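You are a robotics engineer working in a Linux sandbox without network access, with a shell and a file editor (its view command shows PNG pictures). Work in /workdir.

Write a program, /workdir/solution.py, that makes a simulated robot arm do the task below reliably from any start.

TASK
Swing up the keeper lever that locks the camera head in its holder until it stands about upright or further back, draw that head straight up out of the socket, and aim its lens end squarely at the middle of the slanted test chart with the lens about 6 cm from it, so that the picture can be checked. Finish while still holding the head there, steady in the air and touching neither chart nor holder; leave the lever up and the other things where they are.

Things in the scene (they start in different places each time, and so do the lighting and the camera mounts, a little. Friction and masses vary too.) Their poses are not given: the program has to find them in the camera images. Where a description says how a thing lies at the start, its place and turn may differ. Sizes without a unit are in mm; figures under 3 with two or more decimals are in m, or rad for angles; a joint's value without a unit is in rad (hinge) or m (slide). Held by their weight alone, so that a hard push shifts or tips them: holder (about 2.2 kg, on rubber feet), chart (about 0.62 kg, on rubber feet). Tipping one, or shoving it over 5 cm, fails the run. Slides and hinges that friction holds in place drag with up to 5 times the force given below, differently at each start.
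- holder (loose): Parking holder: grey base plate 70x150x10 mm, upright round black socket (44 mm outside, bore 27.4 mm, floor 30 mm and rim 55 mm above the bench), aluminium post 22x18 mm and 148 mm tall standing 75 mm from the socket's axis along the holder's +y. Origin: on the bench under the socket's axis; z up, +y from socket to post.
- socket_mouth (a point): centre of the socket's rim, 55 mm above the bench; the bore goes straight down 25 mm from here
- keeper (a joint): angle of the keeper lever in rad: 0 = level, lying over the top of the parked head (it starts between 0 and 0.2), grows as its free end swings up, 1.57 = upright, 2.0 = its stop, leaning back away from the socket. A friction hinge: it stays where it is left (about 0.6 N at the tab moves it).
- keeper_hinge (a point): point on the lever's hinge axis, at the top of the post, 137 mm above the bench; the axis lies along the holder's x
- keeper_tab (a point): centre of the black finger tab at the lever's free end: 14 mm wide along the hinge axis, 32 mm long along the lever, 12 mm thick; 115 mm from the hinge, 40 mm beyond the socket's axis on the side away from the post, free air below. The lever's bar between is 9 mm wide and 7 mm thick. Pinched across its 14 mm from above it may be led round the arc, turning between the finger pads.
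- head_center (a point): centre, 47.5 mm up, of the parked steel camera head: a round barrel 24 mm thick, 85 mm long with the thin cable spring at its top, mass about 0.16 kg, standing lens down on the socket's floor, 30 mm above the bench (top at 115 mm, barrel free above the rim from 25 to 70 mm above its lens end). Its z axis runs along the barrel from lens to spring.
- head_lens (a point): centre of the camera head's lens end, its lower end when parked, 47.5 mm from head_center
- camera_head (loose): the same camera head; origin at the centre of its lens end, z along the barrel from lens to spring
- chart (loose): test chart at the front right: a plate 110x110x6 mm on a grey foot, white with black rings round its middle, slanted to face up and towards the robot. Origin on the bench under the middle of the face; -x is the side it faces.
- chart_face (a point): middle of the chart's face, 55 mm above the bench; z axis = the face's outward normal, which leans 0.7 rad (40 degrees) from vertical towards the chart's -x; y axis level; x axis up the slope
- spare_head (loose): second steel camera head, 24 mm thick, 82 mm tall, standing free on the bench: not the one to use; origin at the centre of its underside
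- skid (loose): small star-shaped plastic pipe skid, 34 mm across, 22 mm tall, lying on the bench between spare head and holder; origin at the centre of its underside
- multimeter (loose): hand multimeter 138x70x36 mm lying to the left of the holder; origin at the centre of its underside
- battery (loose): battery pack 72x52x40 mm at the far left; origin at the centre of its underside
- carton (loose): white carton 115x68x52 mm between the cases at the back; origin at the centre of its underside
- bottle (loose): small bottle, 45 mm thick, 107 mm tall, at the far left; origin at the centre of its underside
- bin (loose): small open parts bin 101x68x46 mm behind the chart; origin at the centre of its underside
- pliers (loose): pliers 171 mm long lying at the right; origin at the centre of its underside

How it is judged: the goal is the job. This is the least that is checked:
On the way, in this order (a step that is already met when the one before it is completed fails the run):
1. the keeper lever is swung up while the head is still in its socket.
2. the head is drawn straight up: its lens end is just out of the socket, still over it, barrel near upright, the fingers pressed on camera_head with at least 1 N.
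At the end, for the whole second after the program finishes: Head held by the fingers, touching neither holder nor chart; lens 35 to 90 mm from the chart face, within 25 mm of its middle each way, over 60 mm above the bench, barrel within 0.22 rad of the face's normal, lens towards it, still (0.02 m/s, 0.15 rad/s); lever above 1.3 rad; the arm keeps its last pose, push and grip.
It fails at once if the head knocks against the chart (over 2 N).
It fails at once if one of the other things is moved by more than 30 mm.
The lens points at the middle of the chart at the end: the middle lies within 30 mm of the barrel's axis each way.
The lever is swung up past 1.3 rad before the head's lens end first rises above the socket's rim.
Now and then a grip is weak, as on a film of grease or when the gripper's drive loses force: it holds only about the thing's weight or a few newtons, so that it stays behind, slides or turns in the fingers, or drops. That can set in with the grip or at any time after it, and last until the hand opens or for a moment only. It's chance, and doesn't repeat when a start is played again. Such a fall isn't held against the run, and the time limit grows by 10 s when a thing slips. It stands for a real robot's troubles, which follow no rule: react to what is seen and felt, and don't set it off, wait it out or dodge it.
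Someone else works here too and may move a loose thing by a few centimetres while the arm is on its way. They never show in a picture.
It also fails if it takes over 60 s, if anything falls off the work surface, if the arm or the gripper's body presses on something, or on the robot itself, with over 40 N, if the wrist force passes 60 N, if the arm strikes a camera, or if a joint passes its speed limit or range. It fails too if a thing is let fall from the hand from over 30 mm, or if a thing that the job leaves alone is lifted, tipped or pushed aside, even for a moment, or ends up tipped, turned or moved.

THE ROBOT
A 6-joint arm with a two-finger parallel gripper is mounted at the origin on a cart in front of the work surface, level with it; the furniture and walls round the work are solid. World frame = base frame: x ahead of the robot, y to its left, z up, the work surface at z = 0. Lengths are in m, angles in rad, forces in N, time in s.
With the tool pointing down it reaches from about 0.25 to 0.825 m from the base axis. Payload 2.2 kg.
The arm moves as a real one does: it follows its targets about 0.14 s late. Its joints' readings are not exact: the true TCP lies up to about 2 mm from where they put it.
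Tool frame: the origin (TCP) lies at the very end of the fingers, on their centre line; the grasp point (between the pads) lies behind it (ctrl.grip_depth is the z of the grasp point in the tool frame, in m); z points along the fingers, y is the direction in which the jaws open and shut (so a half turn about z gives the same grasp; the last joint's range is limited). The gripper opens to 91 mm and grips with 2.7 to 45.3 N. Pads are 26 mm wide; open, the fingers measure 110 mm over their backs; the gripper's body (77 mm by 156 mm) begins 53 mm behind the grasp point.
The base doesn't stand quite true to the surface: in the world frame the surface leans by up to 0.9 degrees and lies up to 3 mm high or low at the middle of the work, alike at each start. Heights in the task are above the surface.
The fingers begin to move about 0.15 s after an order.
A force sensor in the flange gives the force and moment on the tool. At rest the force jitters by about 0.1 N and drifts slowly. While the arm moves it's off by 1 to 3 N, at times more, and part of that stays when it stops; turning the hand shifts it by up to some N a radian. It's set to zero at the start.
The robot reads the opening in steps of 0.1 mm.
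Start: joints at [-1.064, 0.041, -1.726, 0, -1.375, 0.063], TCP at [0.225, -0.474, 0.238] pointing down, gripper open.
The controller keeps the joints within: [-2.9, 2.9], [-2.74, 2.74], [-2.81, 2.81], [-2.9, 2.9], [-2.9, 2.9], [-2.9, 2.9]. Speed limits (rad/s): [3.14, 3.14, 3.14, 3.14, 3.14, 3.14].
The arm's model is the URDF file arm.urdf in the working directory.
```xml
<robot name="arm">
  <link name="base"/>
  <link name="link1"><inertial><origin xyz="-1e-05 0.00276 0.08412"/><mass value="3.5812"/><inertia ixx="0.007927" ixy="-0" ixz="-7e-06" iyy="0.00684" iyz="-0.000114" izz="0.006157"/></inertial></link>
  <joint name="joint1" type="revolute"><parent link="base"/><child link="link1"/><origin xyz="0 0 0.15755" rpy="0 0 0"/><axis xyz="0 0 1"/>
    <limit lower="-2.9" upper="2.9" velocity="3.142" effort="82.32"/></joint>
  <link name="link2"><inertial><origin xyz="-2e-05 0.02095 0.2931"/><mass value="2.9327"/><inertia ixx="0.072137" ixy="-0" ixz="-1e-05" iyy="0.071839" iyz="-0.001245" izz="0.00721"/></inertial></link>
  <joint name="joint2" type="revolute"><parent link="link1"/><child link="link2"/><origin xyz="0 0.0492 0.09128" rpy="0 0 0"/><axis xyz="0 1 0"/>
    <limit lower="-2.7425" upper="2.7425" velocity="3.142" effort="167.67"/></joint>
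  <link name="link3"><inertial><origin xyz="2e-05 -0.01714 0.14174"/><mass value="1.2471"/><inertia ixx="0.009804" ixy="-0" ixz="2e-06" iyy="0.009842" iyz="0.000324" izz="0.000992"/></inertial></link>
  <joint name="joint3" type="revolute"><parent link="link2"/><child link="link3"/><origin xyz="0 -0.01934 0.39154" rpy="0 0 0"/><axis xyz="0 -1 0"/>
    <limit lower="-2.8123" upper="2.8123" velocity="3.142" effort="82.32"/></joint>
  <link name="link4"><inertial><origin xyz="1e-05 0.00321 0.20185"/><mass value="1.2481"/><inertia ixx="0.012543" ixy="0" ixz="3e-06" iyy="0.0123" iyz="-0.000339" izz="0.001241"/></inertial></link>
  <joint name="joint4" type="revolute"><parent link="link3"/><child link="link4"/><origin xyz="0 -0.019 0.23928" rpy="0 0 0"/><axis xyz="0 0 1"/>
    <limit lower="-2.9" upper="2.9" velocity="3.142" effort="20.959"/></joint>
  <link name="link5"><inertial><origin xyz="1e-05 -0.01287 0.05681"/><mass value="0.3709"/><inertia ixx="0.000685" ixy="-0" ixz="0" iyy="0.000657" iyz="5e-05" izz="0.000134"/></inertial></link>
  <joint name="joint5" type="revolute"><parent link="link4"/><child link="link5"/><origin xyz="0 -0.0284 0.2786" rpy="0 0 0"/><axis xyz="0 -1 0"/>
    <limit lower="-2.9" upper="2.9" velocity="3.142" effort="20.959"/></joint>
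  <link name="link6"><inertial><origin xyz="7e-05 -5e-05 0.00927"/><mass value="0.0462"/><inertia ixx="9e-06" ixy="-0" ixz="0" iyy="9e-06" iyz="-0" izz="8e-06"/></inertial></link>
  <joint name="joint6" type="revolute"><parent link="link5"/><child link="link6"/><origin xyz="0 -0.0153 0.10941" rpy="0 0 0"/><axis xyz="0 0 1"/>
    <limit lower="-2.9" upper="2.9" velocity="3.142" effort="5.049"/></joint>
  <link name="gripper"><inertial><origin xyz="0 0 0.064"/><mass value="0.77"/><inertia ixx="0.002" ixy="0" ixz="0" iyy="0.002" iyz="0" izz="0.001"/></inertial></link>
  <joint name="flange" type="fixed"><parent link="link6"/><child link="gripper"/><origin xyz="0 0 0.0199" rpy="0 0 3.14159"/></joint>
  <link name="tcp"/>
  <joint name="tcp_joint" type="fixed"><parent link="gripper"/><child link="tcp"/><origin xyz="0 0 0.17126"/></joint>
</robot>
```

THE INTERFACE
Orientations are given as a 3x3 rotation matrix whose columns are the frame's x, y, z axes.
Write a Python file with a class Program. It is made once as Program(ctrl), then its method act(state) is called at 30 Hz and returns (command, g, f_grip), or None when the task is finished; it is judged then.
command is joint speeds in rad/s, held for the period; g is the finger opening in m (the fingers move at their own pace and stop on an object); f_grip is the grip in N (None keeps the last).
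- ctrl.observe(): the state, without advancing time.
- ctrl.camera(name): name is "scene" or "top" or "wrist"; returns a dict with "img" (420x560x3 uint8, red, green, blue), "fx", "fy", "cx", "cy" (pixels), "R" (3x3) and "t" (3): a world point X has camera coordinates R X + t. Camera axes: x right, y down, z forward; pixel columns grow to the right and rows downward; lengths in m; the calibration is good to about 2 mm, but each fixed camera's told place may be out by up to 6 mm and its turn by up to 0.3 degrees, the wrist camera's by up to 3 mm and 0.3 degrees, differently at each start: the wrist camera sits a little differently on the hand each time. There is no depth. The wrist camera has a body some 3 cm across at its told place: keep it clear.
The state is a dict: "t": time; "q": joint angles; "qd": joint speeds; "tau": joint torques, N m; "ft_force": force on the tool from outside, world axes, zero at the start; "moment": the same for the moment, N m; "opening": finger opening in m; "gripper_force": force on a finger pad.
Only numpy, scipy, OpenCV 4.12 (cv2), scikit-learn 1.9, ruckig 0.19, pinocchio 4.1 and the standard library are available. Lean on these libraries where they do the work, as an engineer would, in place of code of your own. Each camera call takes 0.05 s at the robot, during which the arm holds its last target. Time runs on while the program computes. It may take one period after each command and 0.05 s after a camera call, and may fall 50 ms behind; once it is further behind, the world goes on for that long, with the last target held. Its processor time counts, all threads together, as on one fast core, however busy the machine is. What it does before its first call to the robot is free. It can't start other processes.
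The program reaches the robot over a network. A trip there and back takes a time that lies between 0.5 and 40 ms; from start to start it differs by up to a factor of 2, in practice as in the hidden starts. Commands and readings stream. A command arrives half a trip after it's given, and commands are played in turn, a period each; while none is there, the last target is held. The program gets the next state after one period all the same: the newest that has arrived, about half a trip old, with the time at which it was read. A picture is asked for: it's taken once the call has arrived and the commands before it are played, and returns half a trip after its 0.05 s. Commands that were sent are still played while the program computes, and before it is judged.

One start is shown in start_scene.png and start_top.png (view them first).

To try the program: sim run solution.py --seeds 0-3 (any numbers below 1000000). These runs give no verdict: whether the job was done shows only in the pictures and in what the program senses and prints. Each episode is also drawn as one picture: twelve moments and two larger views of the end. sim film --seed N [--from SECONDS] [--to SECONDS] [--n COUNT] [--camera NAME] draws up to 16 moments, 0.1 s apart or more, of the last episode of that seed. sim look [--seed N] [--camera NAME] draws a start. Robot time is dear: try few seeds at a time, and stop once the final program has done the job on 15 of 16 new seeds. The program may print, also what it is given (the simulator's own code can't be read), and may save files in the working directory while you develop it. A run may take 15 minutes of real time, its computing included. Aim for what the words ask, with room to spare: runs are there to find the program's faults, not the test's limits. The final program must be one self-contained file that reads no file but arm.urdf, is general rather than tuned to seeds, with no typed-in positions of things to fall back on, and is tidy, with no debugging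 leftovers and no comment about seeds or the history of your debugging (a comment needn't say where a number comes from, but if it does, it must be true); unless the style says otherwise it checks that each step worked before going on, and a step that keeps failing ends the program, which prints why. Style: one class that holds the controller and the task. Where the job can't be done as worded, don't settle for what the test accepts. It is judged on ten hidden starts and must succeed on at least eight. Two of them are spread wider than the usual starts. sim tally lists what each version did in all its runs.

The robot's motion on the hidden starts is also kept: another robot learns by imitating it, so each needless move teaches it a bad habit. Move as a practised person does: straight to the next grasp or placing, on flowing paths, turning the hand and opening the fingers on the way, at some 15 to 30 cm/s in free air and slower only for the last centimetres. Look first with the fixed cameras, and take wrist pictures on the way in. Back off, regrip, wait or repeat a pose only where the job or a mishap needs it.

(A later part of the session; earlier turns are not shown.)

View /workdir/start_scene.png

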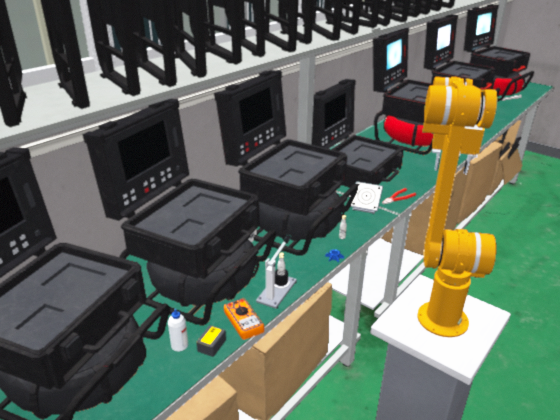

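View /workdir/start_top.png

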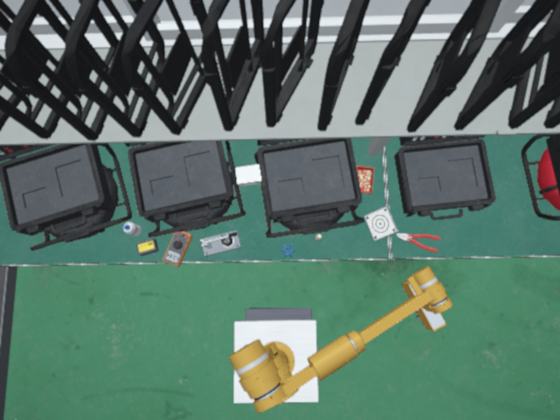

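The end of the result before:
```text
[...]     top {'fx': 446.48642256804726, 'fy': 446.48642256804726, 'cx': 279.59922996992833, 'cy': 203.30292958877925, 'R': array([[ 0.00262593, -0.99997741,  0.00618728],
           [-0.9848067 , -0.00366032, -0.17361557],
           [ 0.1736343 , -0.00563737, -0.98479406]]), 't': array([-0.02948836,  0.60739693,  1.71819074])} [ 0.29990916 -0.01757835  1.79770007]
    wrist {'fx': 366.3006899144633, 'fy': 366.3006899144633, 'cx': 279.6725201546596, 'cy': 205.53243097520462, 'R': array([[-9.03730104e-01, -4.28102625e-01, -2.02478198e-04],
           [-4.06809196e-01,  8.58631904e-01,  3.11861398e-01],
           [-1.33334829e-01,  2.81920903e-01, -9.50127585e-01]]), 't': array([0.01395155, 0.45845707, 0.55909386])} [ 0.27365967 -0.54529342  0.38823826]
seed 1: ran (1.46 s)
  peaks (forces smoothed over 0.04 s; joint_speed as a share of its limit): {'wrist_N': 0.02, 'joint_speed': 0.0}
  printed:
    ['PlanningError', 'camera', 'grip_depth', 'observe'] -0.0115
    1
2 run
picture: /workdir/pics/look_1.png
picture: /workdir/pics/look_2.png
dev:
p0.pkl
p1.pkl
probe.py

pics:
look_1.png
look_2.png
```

```bash
cd /workdir; cat > dev/v.py <<'E'
import pickle,cv2,numpy as np
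rows=[]
for i in range(2):
    d=pickle.load(open(f'dev/p{i}.pkl','rb'))
    a=cv2.resize(d['scene']['img'][170:330,220:420],None,fx=4,fy=4,interpolation=cv2.INTER_CUBIC)
    b=cv2.resize(d['top']['img'][150:310,180:430],None,fx=4,fy=4,interpolation=cv2.INTER_CUBIC)
    rows.append(np.hstack([a,b]))
cv2.imwrite('dev/v.png',np.vstack(rows)[...,::-1])
E
python3 dev/v.py; sim tally; python3 -c "import matplotlib"; python3 -c "import mujoco"
```

View /workdir/dev/v.png

View /workdir/pics/look_1.png

View /workdir/pics/look_2.png

```text
version 1, dev/probe.py: 2 runs, on seeds 0-1; peak wrist force 0 N, highest fall 0 mm, largest shift of a thing to be left alone 0 mm
The program as it stands hasn't run.
Traceback (most recent call last):
  File "<string>", line 1, in <module>
    import matplotlib
ModuleNotFoundError: No module named 'matplotlib'
```

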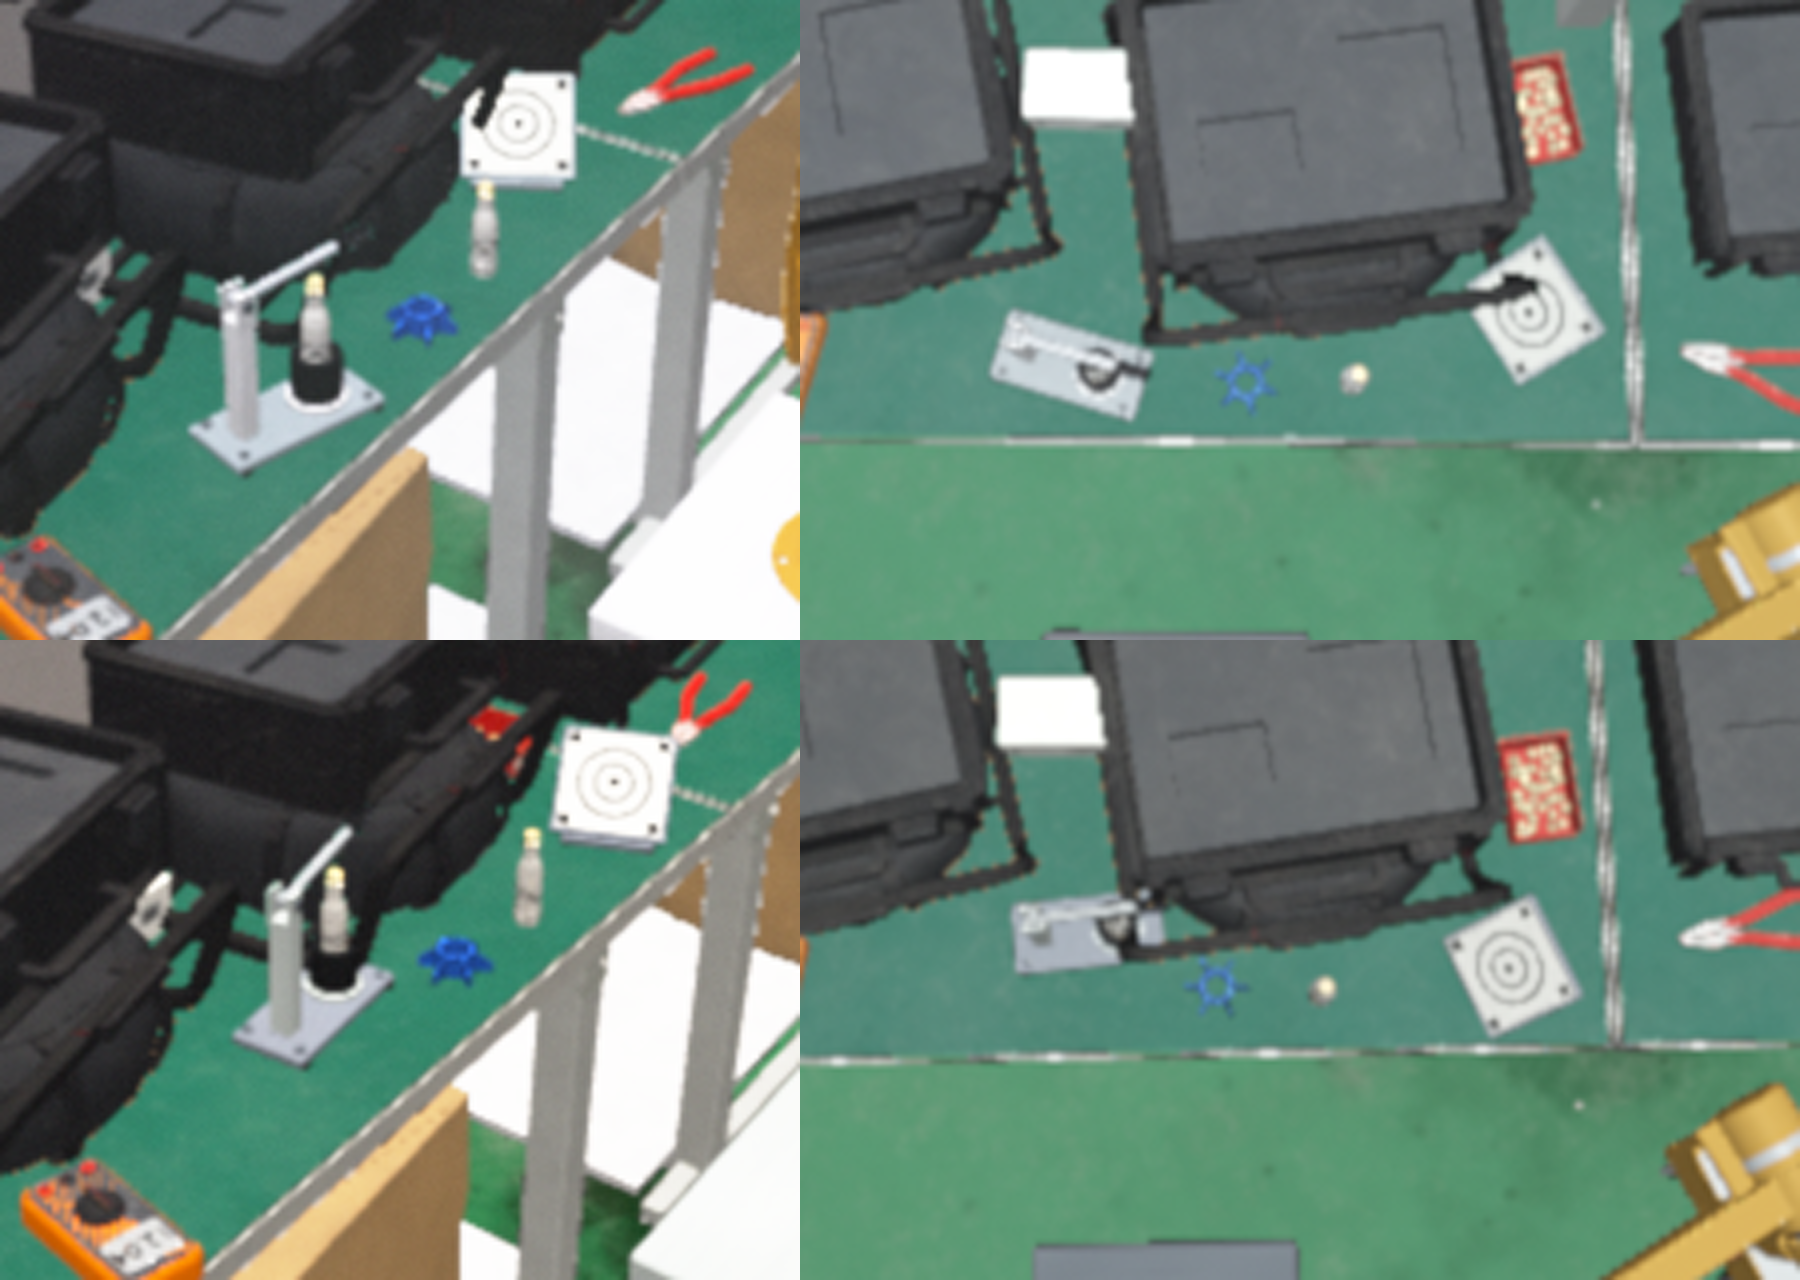

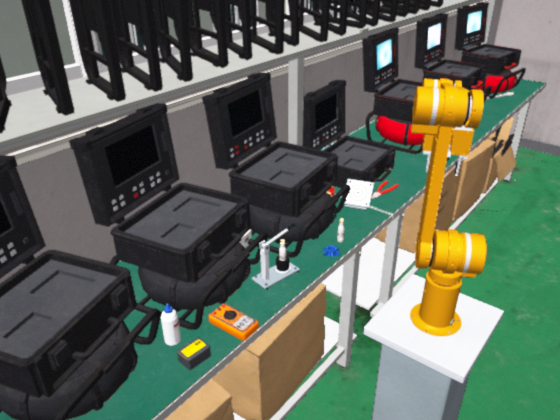

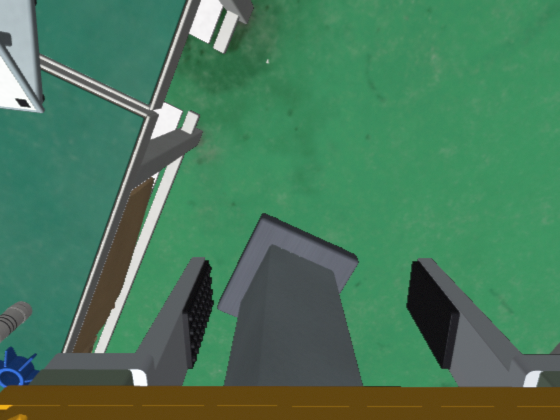

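```bash
cd /workdir; cat > dev/g.py <<'E'
import pickle,cv2,numpy as np,pinocchio as pin
np.set_printoptions(precision=4,suppress=True)
m=pin.buildModelFromUrdf('arm.urdf');dt=m.createData();f=m.getFrameId('tcp')
def fk(q):
    pin.framesForwardKinematics(m,dt,q);return dt.oMf[f].homogeneous.copy()
def ray(c,u,v):
    return -c['R'].T@c['t'], c['R'].T@np.array([(u-c['cx'])/c['fx'],(v-c['cy'])/c['fy'],1])
def onz(c,u,v,z):
    o,d=ray(c,u,v);return o+d*(z-o[2])/d[2]
def tri(rs):
    A=0;b=0
    for o,d in rs:
        d=d/np.linalg.norm(d);P=np.eye(3)-np.outer(d,d);A=A+P;b=b+P@o
    return np.linalg.solve(A,b)
if __name__=='__main__':
  for i in range(2):
    d=pickle.load(open(f'dev/p{i}.pkl','rb'))
    T=fk(d['st']['q']);print(T)
    c=d['wrist'];C=np.eye(4);C[:3,:3]=c['R'];C[:3,3]=c['t']
    print(np.linalg.inv(C@T), c['fx'],c['cx'],c['cy'])
    for n in('scene','top'):print(-d[n]['R'].T@d[n]['t'],d[n]['fx'])
  d=pickle.load(open(f'dev/p0.pkl','rb'))
  S=lambda x,y:ray(d['scene'],220+x/4-.375,170+y/4-.375)
  Tp=lambda x,y:ray(d['top'],180+(x-800)/4-.375,150+y/4-.375)
  print('chart',tri([S(518,123),Tp(1528,312)]))
  print('spare top',tri([S(485,185),Tp(1358,373)]))
  print('tube end',tri([S(480,122),Tp(1530,287)]))
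  print('case corner',tri([S(315,155),Tp(1150,290)]))
  print('post',tri([S(232,285),Tp(1015,325)]))
  # ortho
  out=[]
  for i in range(2):
    d=pickle.load(open(f'dev/p{i}.pkl','rb'));c=d['top']
    X,Y=np.meshgrid(np.arange(.9,.2,-.001),np.arange(.7,-.7,-.001),indexing='ij')
    P=np.stack([X,Y,0*X],-1)@c['R'].T+c['t']
    im=cv2.remap(c['img'],(P[...,0]/P[...,2]*c['fx']+c['cx']).astype('f4'),(P[...,1]/P[...,2]*c['fy']+c['cy']).astype('f4'),cv2.INTER_CUBIC)
    im[::100]=255;im[:,::100]=255
    out.append(im)
  cv2.imwrite('dev/v.png',np.vstack(out)[...,::-1])
E
python3 dev/g.py
```

View /workdir/dev/v.png

```text
[[ 0.4293 -0.9031 -0.0007  0.2253]
 [-0.9031 -0.4293  0.0015 -0.4738]
 [-0.0017 -0.     -1.      0.2376]
 [ 0.      0.      0.      1.    ]]
[[-0.0014 -0.9507 -0.3103  0.0851]
 [ 1.     -0.0013 -0.0006 -0.013 ]
 [ 0.0002 -0.3103  0.9507 -0.1507]
 [ 0.      0.      0.      1.    ]] 366.3006899144633 279.6725201546596 205.53243097520462
[-0.3316  1.1604  1.0136] 505.65955464623636
[ 0.2999 -0.0176  1.7977] 446.48642256804726
[[ 0.4293 -0.9031 -0.0007  0.2253]
 [-0.9031 -0.4293  0.0015 -0.4738]
 [-0.0017 -0.     -1.      0.2376]
 [ 0.      0.      0.      1.    ]]
[[-0.0014 -0.9507 -0.3103  0.0851]
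 [ 1.     -0.0012 -0.0006 -0.013 ]
 [ 0.0002 -0.3103  0.9507 -0.1507]
 [ 0.      0.      0.      1.    ]] 366.3006899144633 279.6725201546596 205.53243097520462
[-0.3154  1.1788  1.016 ] 505.65955464623636
[ 0.2996 -0.0283  1.7933] 446.48642256804726
chart [ 0.5067 -0.3536  0.0512]
spare top [ 0.4428 -0.1821  0.0874]
tube end [ 0.5402 -0.3544  0.0407]
case corner [0.501  0.0108 0.193 ]
post [0.4803 0.1404 0.1445]
```

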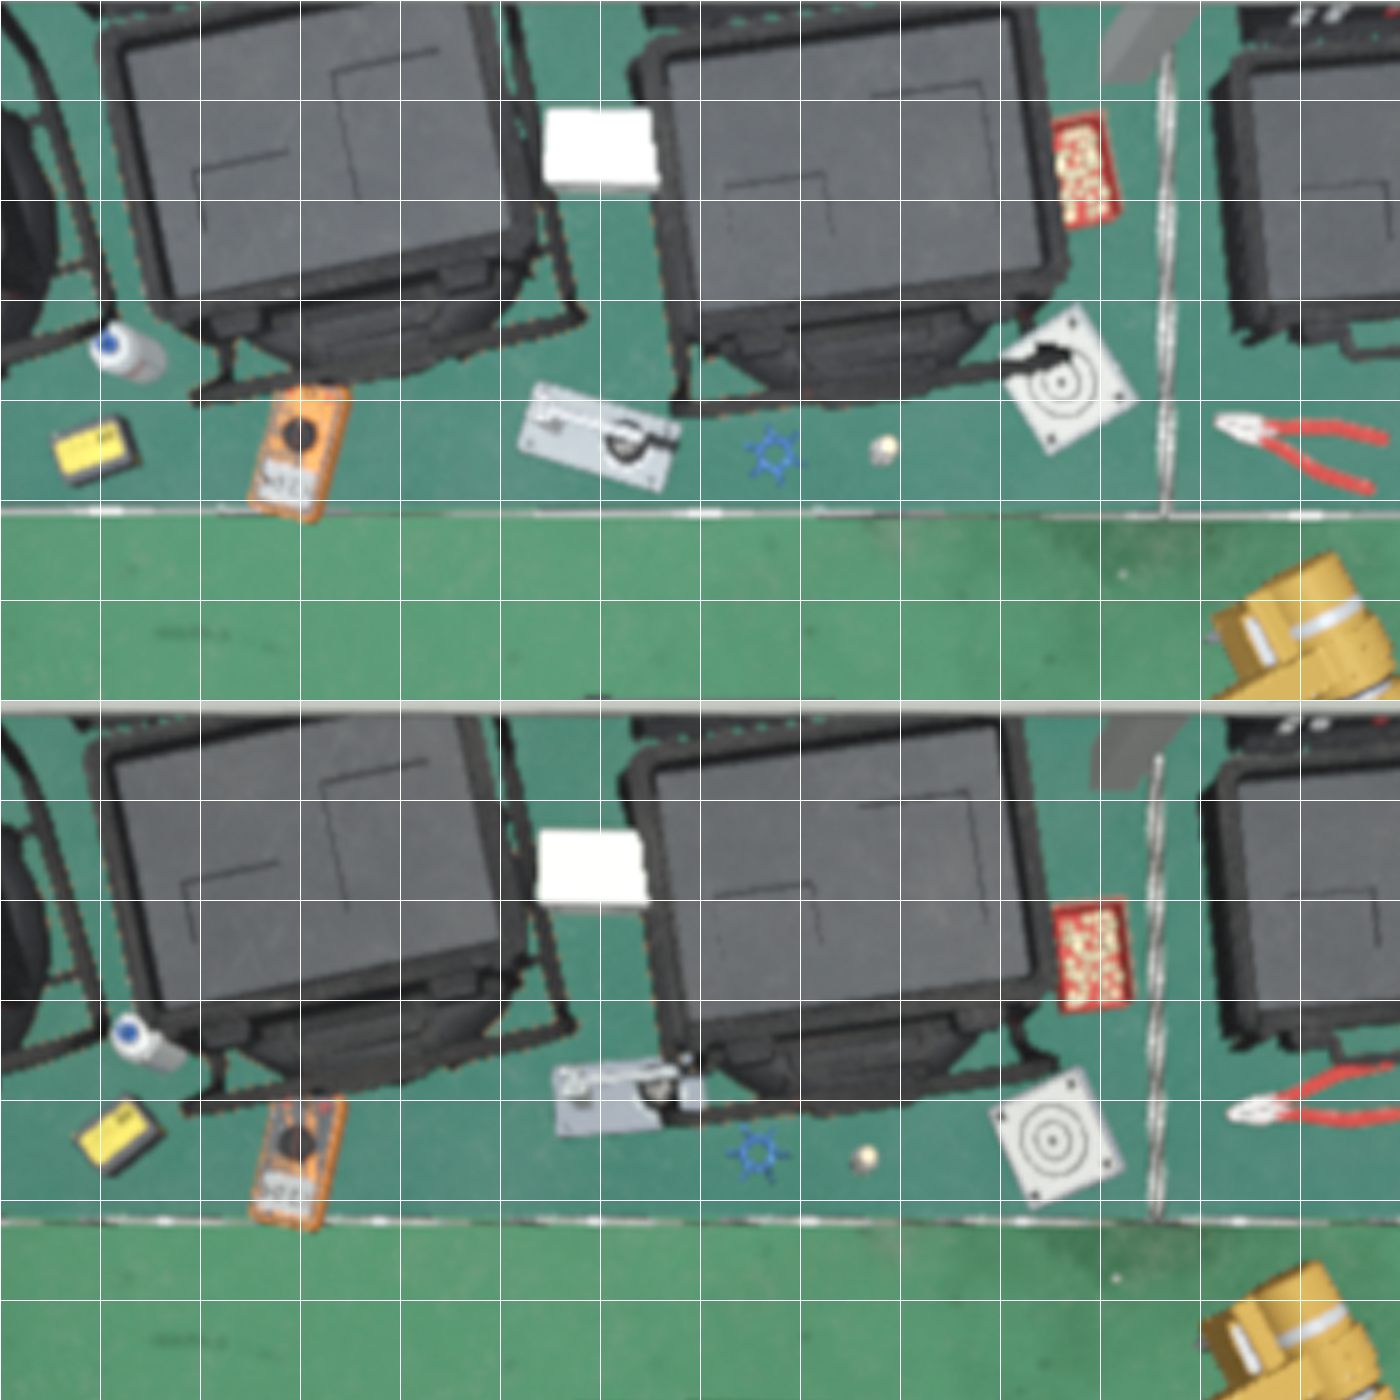

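```bash
cd /workdir; cat > dev/survey.py <<'E'
import numpy as np, pickle, os, pinocchio as pin
from scipy.spatial.transform import Rotation as Rot
class Program:
    def __init__(s, ctrl):
        s.c=ctrl; s.m=pin.buildModelFromUrdf('arm.urdf'); s.d=s.m.createData(); s.f=s.m.getFrameId('tcp')
        s.gen=s.run(); s.g=0.091; s.log=[]
    def ik(s,p,R,q):
        q=q.copy()
        for _ in range(100):
            J=pin.computeFrameJacobian(s.m,s.d,q,s.f,pin.LOCAL_WORLD_ALIGNED); pin.framesForwardKinematics(s.m,s.d,q); M=s.d.oMf[s.f]
            e=np.r_[p-M.translation,pin.log3(R@M.rotation.T)]
            dq=np.linalg.solve(J.T@J+1e-4*np.eye(6),J.T@e); q+=dq*min(1,.2/max(abs(dq).max(),1e-9))
        return q
    def act(s,st):
        s.st=st; s.log.append((st,getattr(s,'q',st['q']).copy()))
        v=next(s.gen,None)
        return None if v is None else (v,s.g,20.)
    def run(s):
        s.q=s.st['q'].copy()
        D={'fixed':{n:s.c.camera(n) for n in('scene','top')},'w':[]}
        def R(yaw,tilt): # yaw of tool x, lean towards the robot
            return Rot.from_euler('y',-tilt).as_matrix()@Rot.from_euler('z',yaw).as_matrix()@np.diag([1,-1,-1.])
        for p,r,g in [((.42,-.33,.25),R(-1.57,.3),.091),((.43,-.18,.28),R(-1.57,.3),.091),((.44,-.04,.28),R(-1.57,.2),.06),((.44,.06,.29),R(-1.57,.0),.04),((.38,.06,.2),R(-1.57,.6),.024),((.38,.06,.22),R(0,.7),0)]:
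            q1=s.ik(np.array(p),r,s.q); q0=s.q.copy(); n=int(30*max(1.,abs(q1-q0).max()*1.3)); s.g=g
            for i in range(1,n+1):
                u=i/n; qn=q0+(q1-q0)*u*u*(3-2*u); v=(qn-s.q)*30; s.q=qn; yield v
                if i==n//2: D['w'].append((s.c.camera('wrist'),s.st,s.c.observe()))
            for i in range(12): yield np.zeros(6)
            D['w'].append((s.c.camera('wrist'),s.st,s.c.observe()))
            print(np.round(q1,3),np.round(s.st['q']-q1,4),np.round(s.st['ft_force'],2))
        D['log']=s.log
        i=0
        while os.path.exists(f'/workdir/dev/s{i}.pkl'): i+=1
        pickle.dump(D,open(f'/workdir/dev/s{i}.pkl','wb'))
E
sim run dev/survey.py --seeds 1-2
cat > dev/v.py <<'E'
import pickle,cv2,numpy as np,sys
D=pickle.load(open(f'dev/s{sys.argv[1]}.pkl','rb'))
im=[w[0]['img'] for w in D['w']]
cv2.imwrite('dev/v.png',np.vstack([np.hstack(im[i:i+3]) for i in range(0,12,3)])[...,::-1])
E
python3 dev/v.py 0
```

View /workdir/dev/v.png

```text
seed 1: ran (11.36 s)
  peaks (forces smoothed over 0.04 s; joint_speed as a share of its limit): {'wrist_N': 1.22, 'joint_speed': 0.36}
  printed:
    [-0.715 -0.106 -1.856  0.212 -1.171  0.794] [-0.0013 -0.0001  0.0021 -0.0009 -0.0008 -0.0004] [-4.17 -1.3   0.52]
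    [-0.401 -0.341 -2.     0.124 -1.208  1.141] [-0.0003 -0.0005  0.0011  0.0004  0.0009 -0.    ] [-3.61 -1.38  0.31]
    [-0.019 -0.353 -2.004  0.004 -1.291  1.55 ] [-0.0005 -0.0005  0.001  -0.0001  0.     -0.    ] [-3.49 -1.26 -0.09]
    [ 0.21  -0.188 -1.842 -0.    -1.488  1.78 ] [-0.0002 -0.0009  0.0007 -0.0002 -0.0001  0.0001] [-2.5  -1.33 -0.12]
    [ 0.42  -0.868 -2.568 -0.297 -0.905  2.11 ] [-0.0004  0.0018  0.0041 -0.     -0.0015 -0.0001] [-5.3  -1.06  0.39]
    [ 0.464 -0.976 -2.613 -0.379 -0.895  0.609] [-0.     -0.0005  0.001  -0.0001 -0.0001  0.0004] [-2.25  6.26  2.31]
seed 2: ran (11.36 s)
  peaks (forces smoothed over 0.04 s; joint_speed as a share of its limit): {'wrist_N': 1.22, 'joint_speed': 0.36}
  printed:
    [-0.715 -0.106 -1.856  0.212 -1.171  0.794] [-0.0013 -0.0001  0.0021 -0.0009 -0.0008 -0.0004] [-1.03 -1.11  0.14]
    [-0.401 -0.341 -2.     0.124 -1.208  1.141] [-0.0003 -0.0005  0.0011  0.0004  0.0009 -0.    ] [-0.96 -1.35  0.33]
    [-0.019 -0.353 -2.004  0.004 -1.291  1.55 ] [-0.0005 -0.0005  0.001  -0.0001  0.     -0.    ] [-0.43 -1.17  0.5 ]
    [ 0.21  -0.188 -1.842  0.    -1.488  1.78 ] [-0.0002 -0.0009  0.0007 -0.0002 -0.0001  0.0001] [-0.65 -1.17  0.13]
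    [ 0.42  -0.868 -2.568 -0.297 -0.905  2.11 ] [-0.0004  0.0018  0.0041 -0.     -0.0015 -0.0001] [-1.49 -0.88  1.15]
    [ 0.464 -0.976 -2.613 -0.379 -0.895  0.609] [-0.     -0.0005  0.001  -0.0001 -0.0001  0.0004] [-1.26  2.3   0.43]
seed 1 drawn, picture: /workdir/pics/film_4_1.png
seed 2 drawn, picture: /workdir/pics/film_4_2.png
2 run
```

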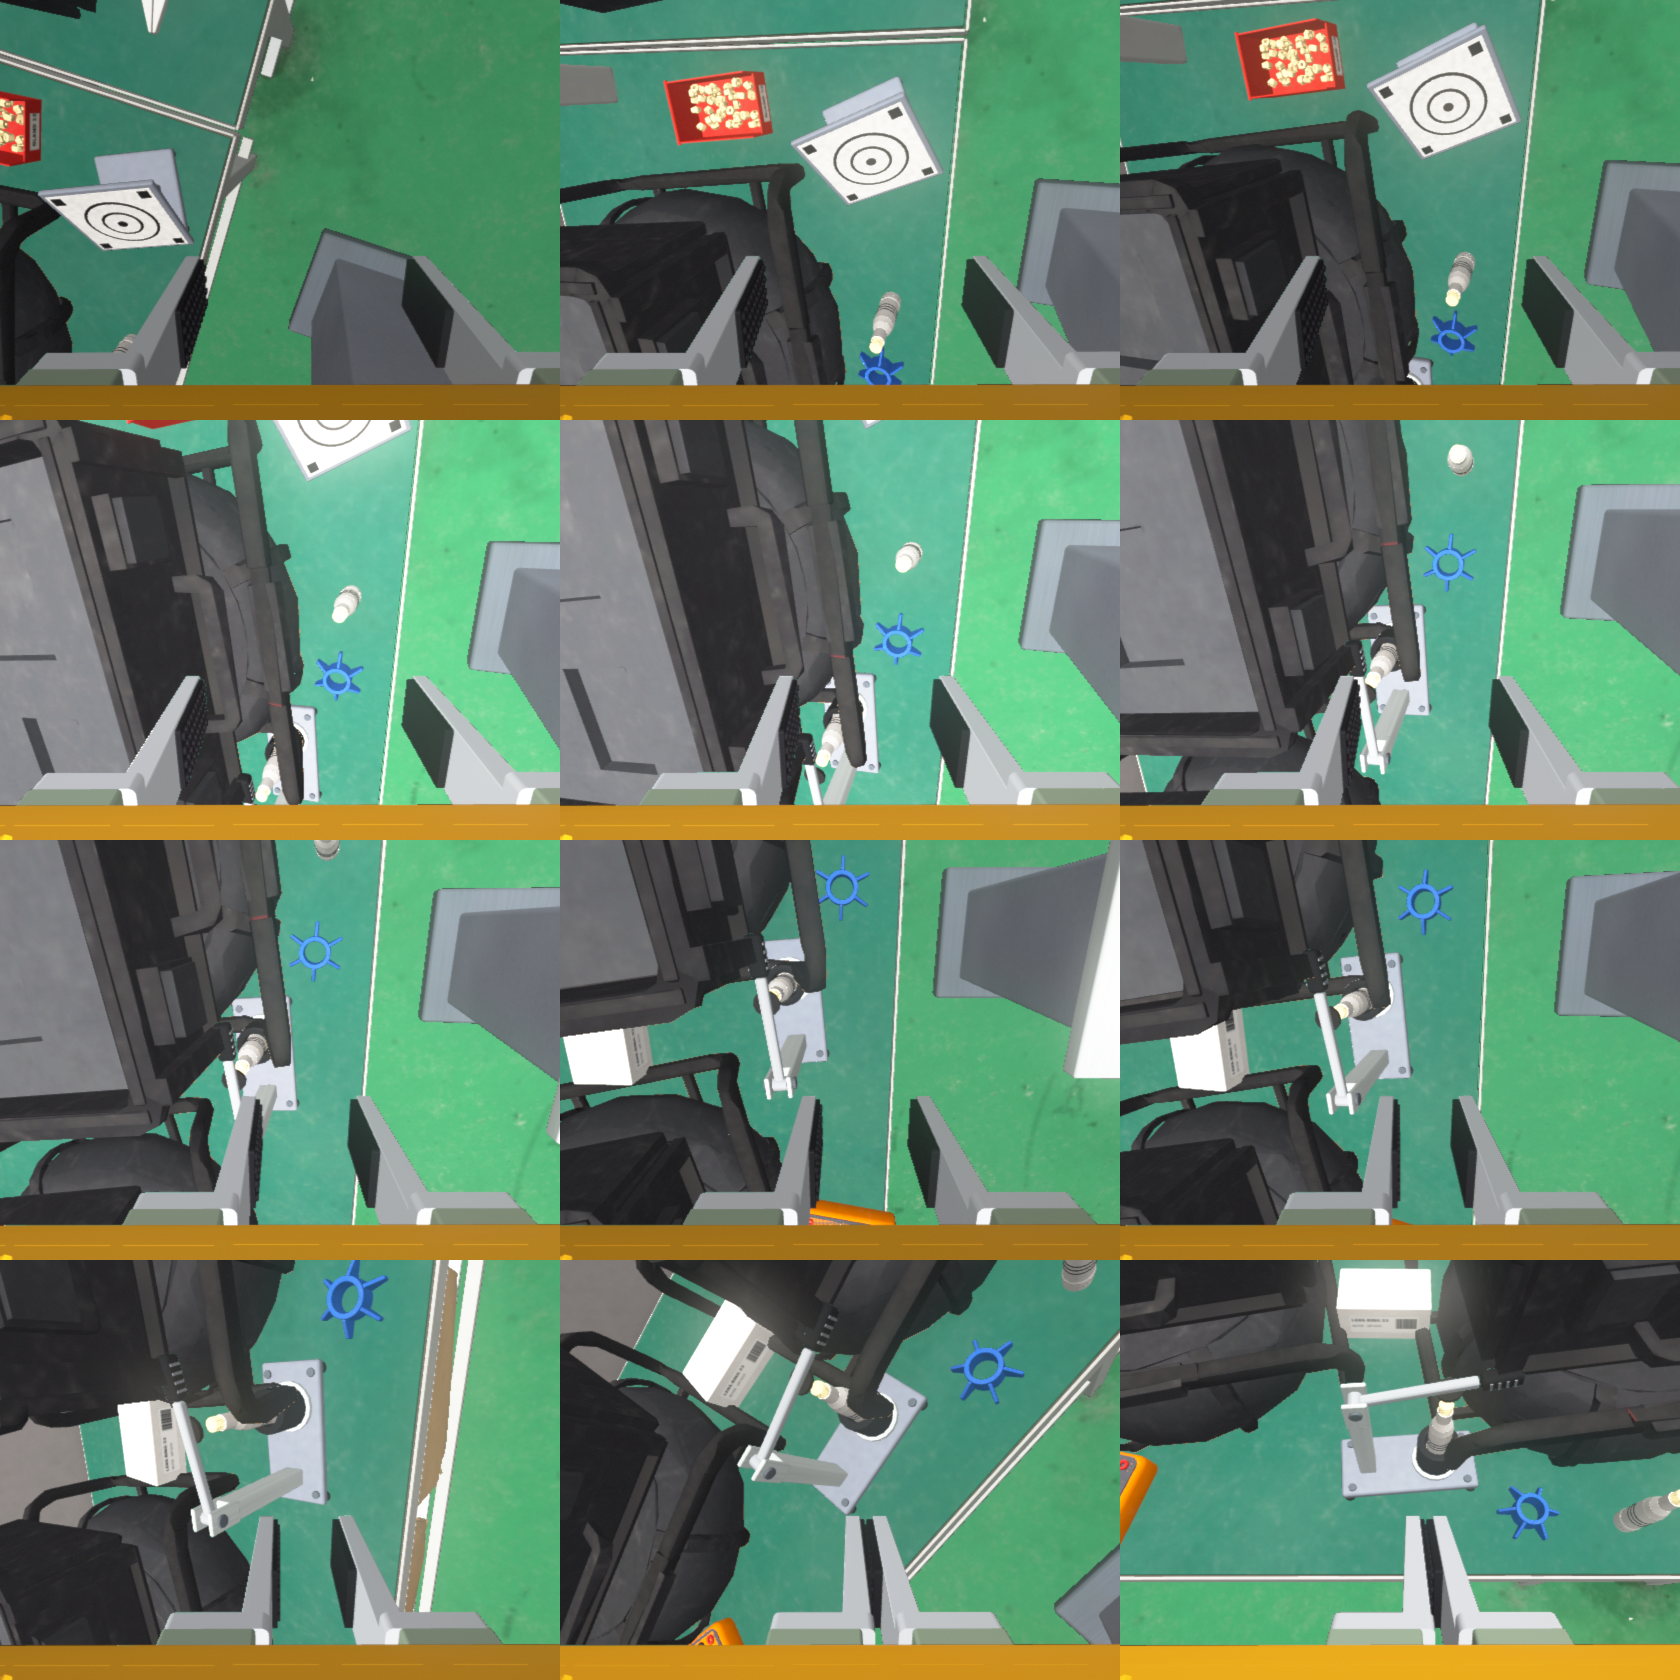

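```bash
cd /workdir; cat > dev/v2.py <<'E'
import pickle,cv2,numpy as np,sys
D=pickle.load(open(f'dev/s{sys.argv[1]}.pkl','rb'))
im=[cv2.resize(D['w'][int(i)][0]['img'],None,fx=2,fy=2,interpolation=cv2.INTER_CUBIC) for i in sys.argv[2:]]
cv2.imwrite('dev/v.png',np.vstack([np.hstack(im[i:i+2]) for i in range(0,len(im),2)])[...,::-1])
E
python3 dev/v2.py 1 5 7 9 11; cp dev/v.png dev/v1.png;  python3 dev/v2.py 0 5 7 9 11
```

View /workdir/dev/v1.png

View /workdir/pics/film_4_1.png

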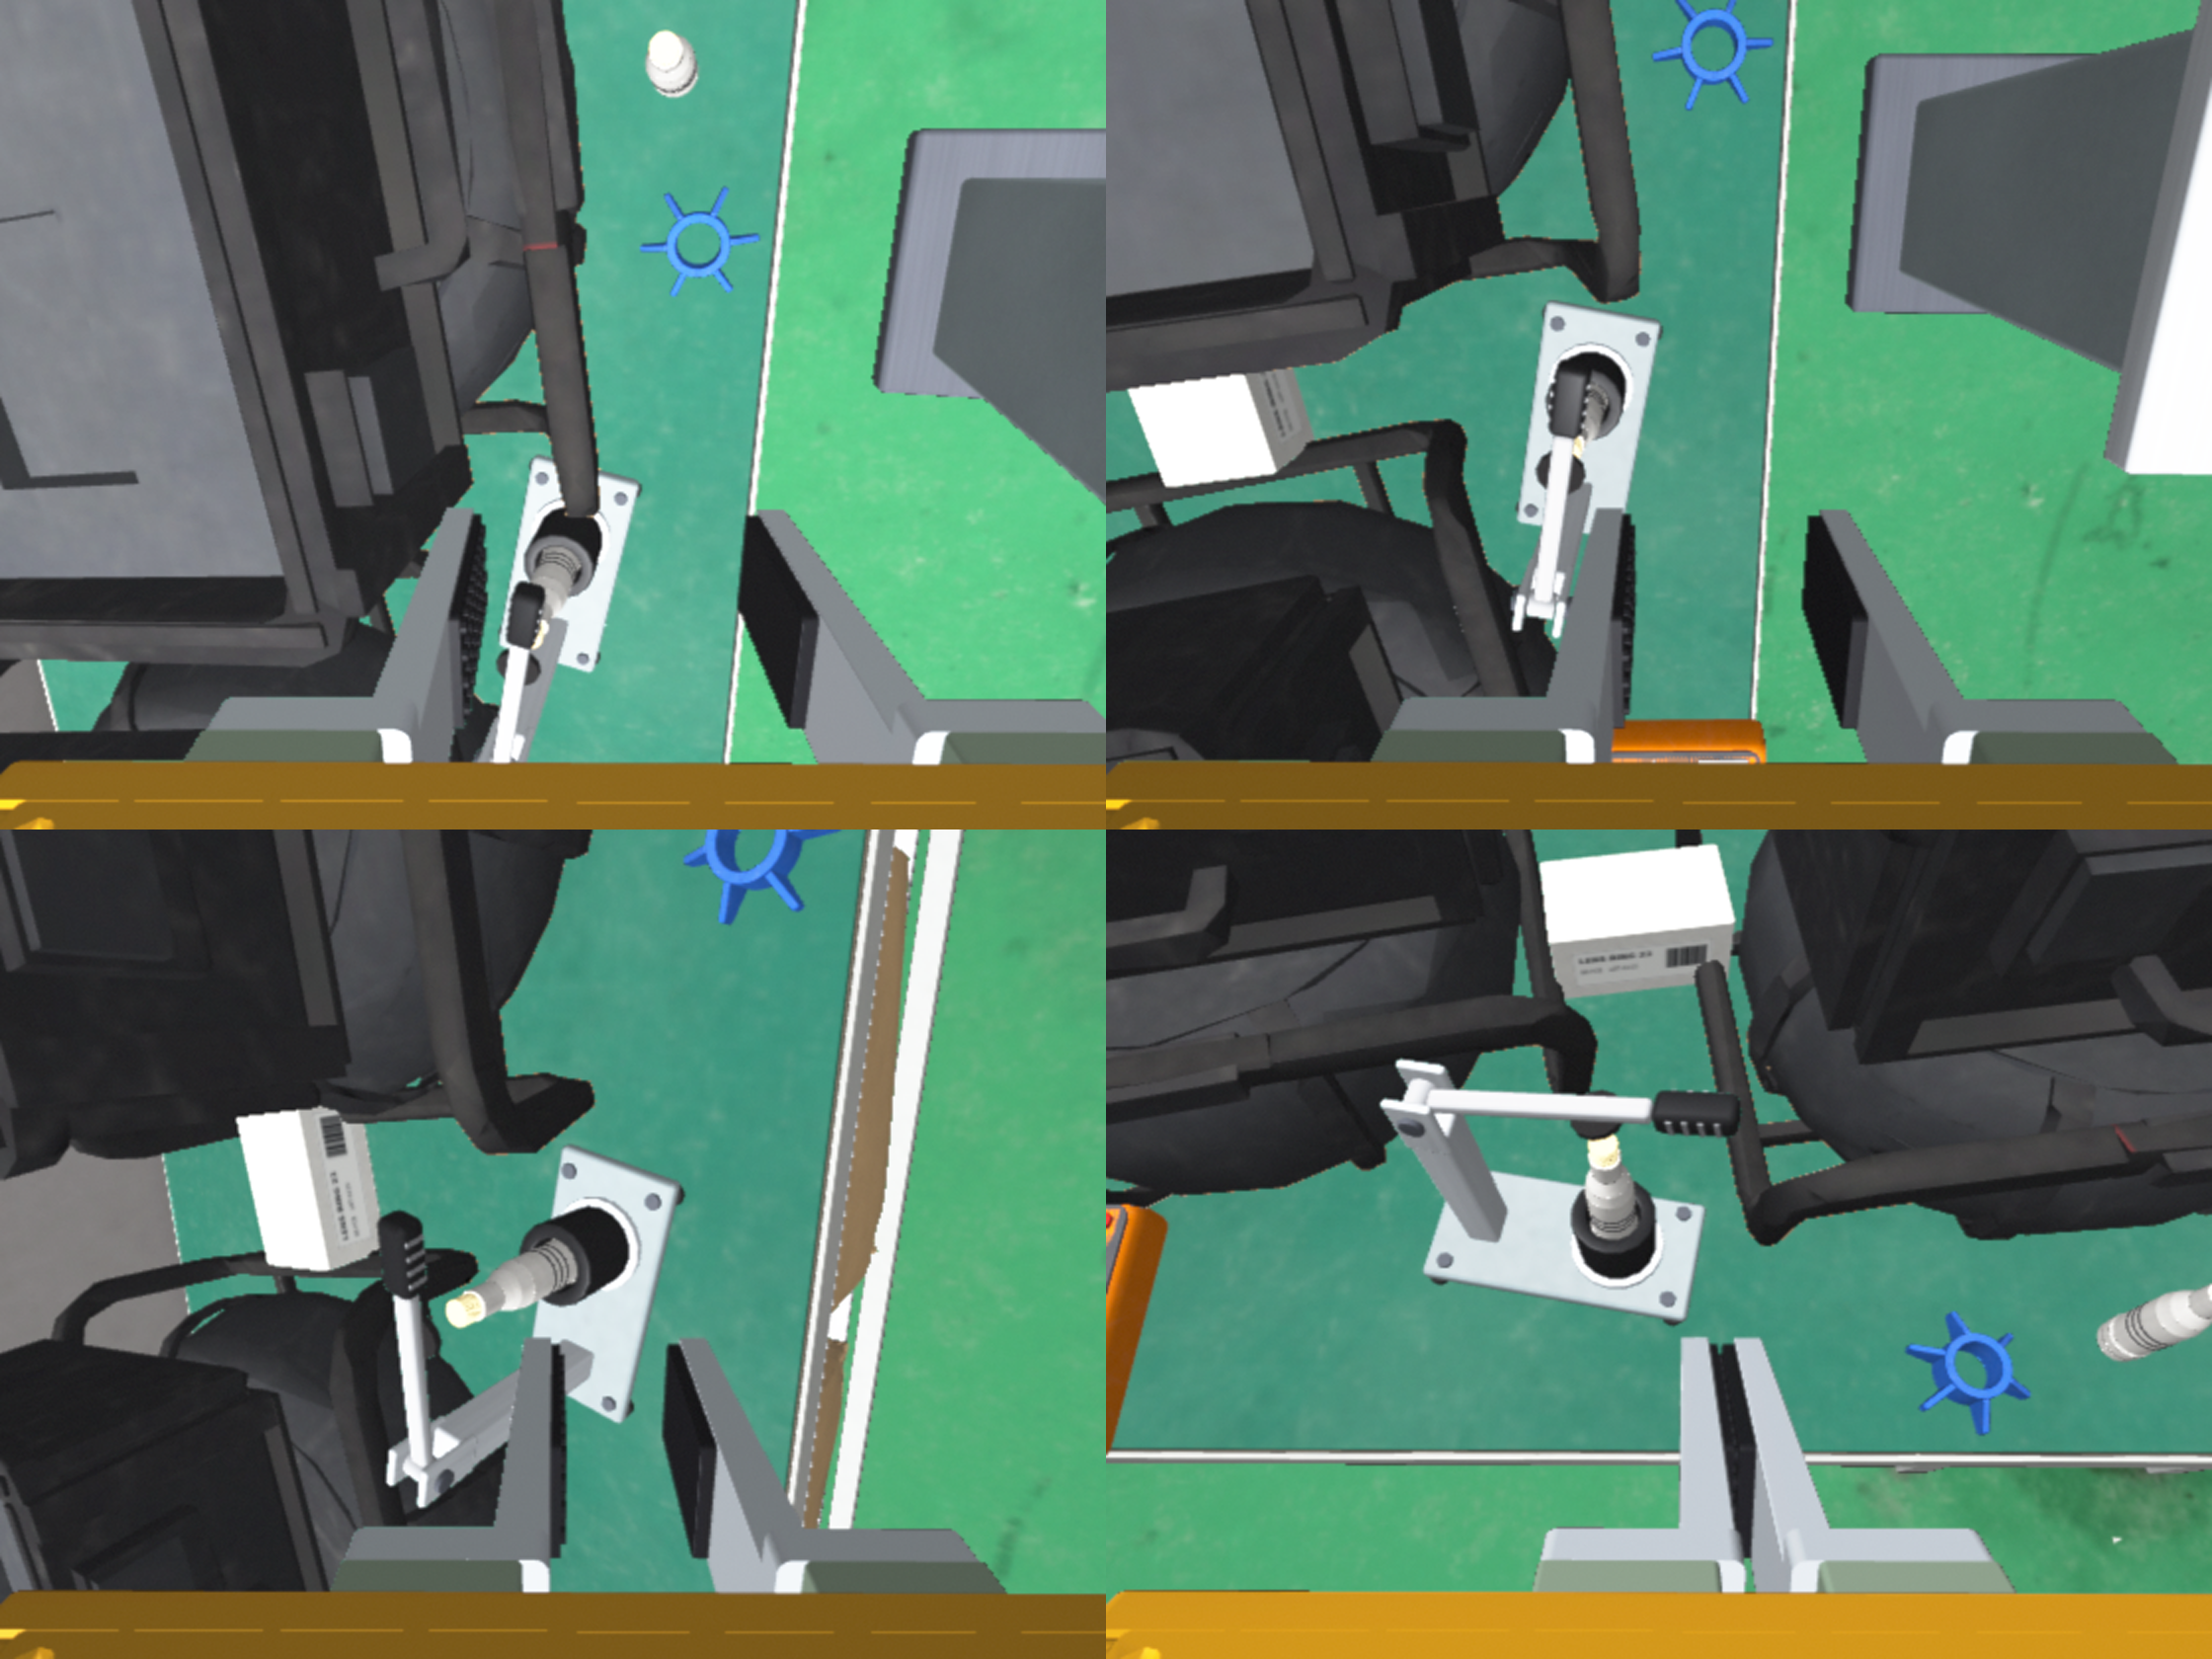

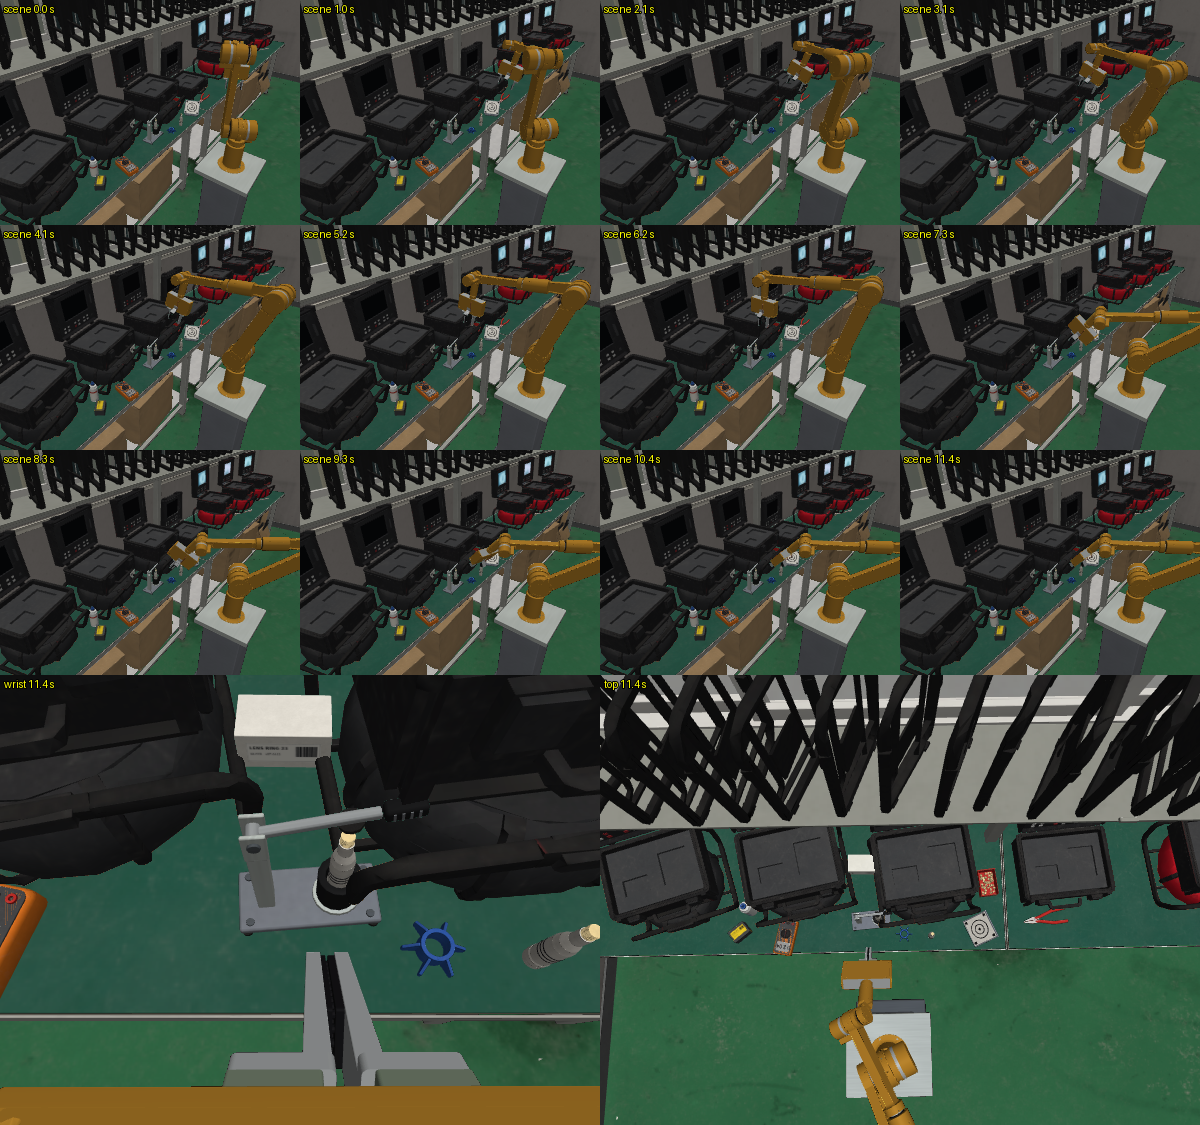

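```bash
cd /workdir; cat > dev/t.py <<'E'
from g import *
D=pickle.load(open('dev/s1.pkl','rb'))
k=2240/2212
def r(i,x,y):
    ox,oy={5:(0,0),7:(1120,0),9:(0,840),11:(1120,840)}[i]
    return ray(D['w'][i][0],(x*k-ox)/2-.25,(y*k-oy)/2-.25)
def T(n,*a):
    rs=[r(*x) for x in a];p=tri(rs)
    print(n,p,[round(1000*np.linalg.norm(np.cross(p-o,d/np.linalg.norm(d))),1) for o,d in rs]);return p
a=T('screw far -y',(5,541,478),(7,1557,323),(9,569,1170),(11,1683,1213))
b=T('screw near -y',(5,621,498),(7,1643,339),(9,653,1201),(11,1667,1299))
c=T('screw near +y',(5,583,658),(9,608,1404),(11,1445,1260))
print(np.linalg.norm(a-b),np.linalg.norm(b-c))
T('head top',(9,460,1311),(11,1603,1148))
T('tab',(5,525,612),(7,1568,400),(9,398,1255),(11,1695,1108))
T('hinge screw',(9,443,1478),(11,1411,1128))
T('case inner corner',(5,284,576),(7,1313,265))
T('case outer corner',(5,330,655),(7,1345,355))
T('tube corner',(5,582,512),(7,1620,295),(9,500,1145),(11,1768,1238))
T('case low corner',(5,468,480),(11,1862,1060),(9,348,1068))
for w in D['w']:
    c=w[0];C=np.eye(4);C[:3,:3]=c['R'];C[:3,3]=c['t']
    print(w[1]['t'],w[2]['t'],np.linalg.inv(C@fk(w[1]['q']))[:3,3],np.linalg.inv(C@fk(w[2]['q']))[:3,3])
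for st,q in D['log'][:50]: print(round(st['t'],3),q[5].round(4),st['q'][5].round(4),st['qd'][5].round(3),st['ft_force'].round(2),st['moment'].round(3))
E
PYTHONPATH=dev python3 dev/t.py; for s in 3 4 5 6 7 8 9 10 11 12 13 14; do sim look --seed $s --camera top; done
```

```text
picture: /workdir/pics/look_3.png
picture: /workdir/pics/look_4.png
picture: /workdir/pics/look_5.png
picture: /workdir/pics/look_6.png
picture: /workdir/pics/look_7.png
picture: /workdir/pics/look_8.png
picture: /workdir/pics/look_9.png
picture: /workdir/pics/look_10.png
picture: /workdir/pics/look_11.png
picture: /workdir/pics/look_12.png
picture: /workdir/pics/look_13.png
picture: /workdir/pics/look_14.png
Traceback (most recent call last):
  File "/workdir/dev/t.py", line 1, in <module>
    from g import *
  File "/workdir/dev/g.py", line 1, in <module>
    import pickle,cv2,numpy as np,pinocchio as pin
ModuleNotFoundError: No module named 'cv2'
```

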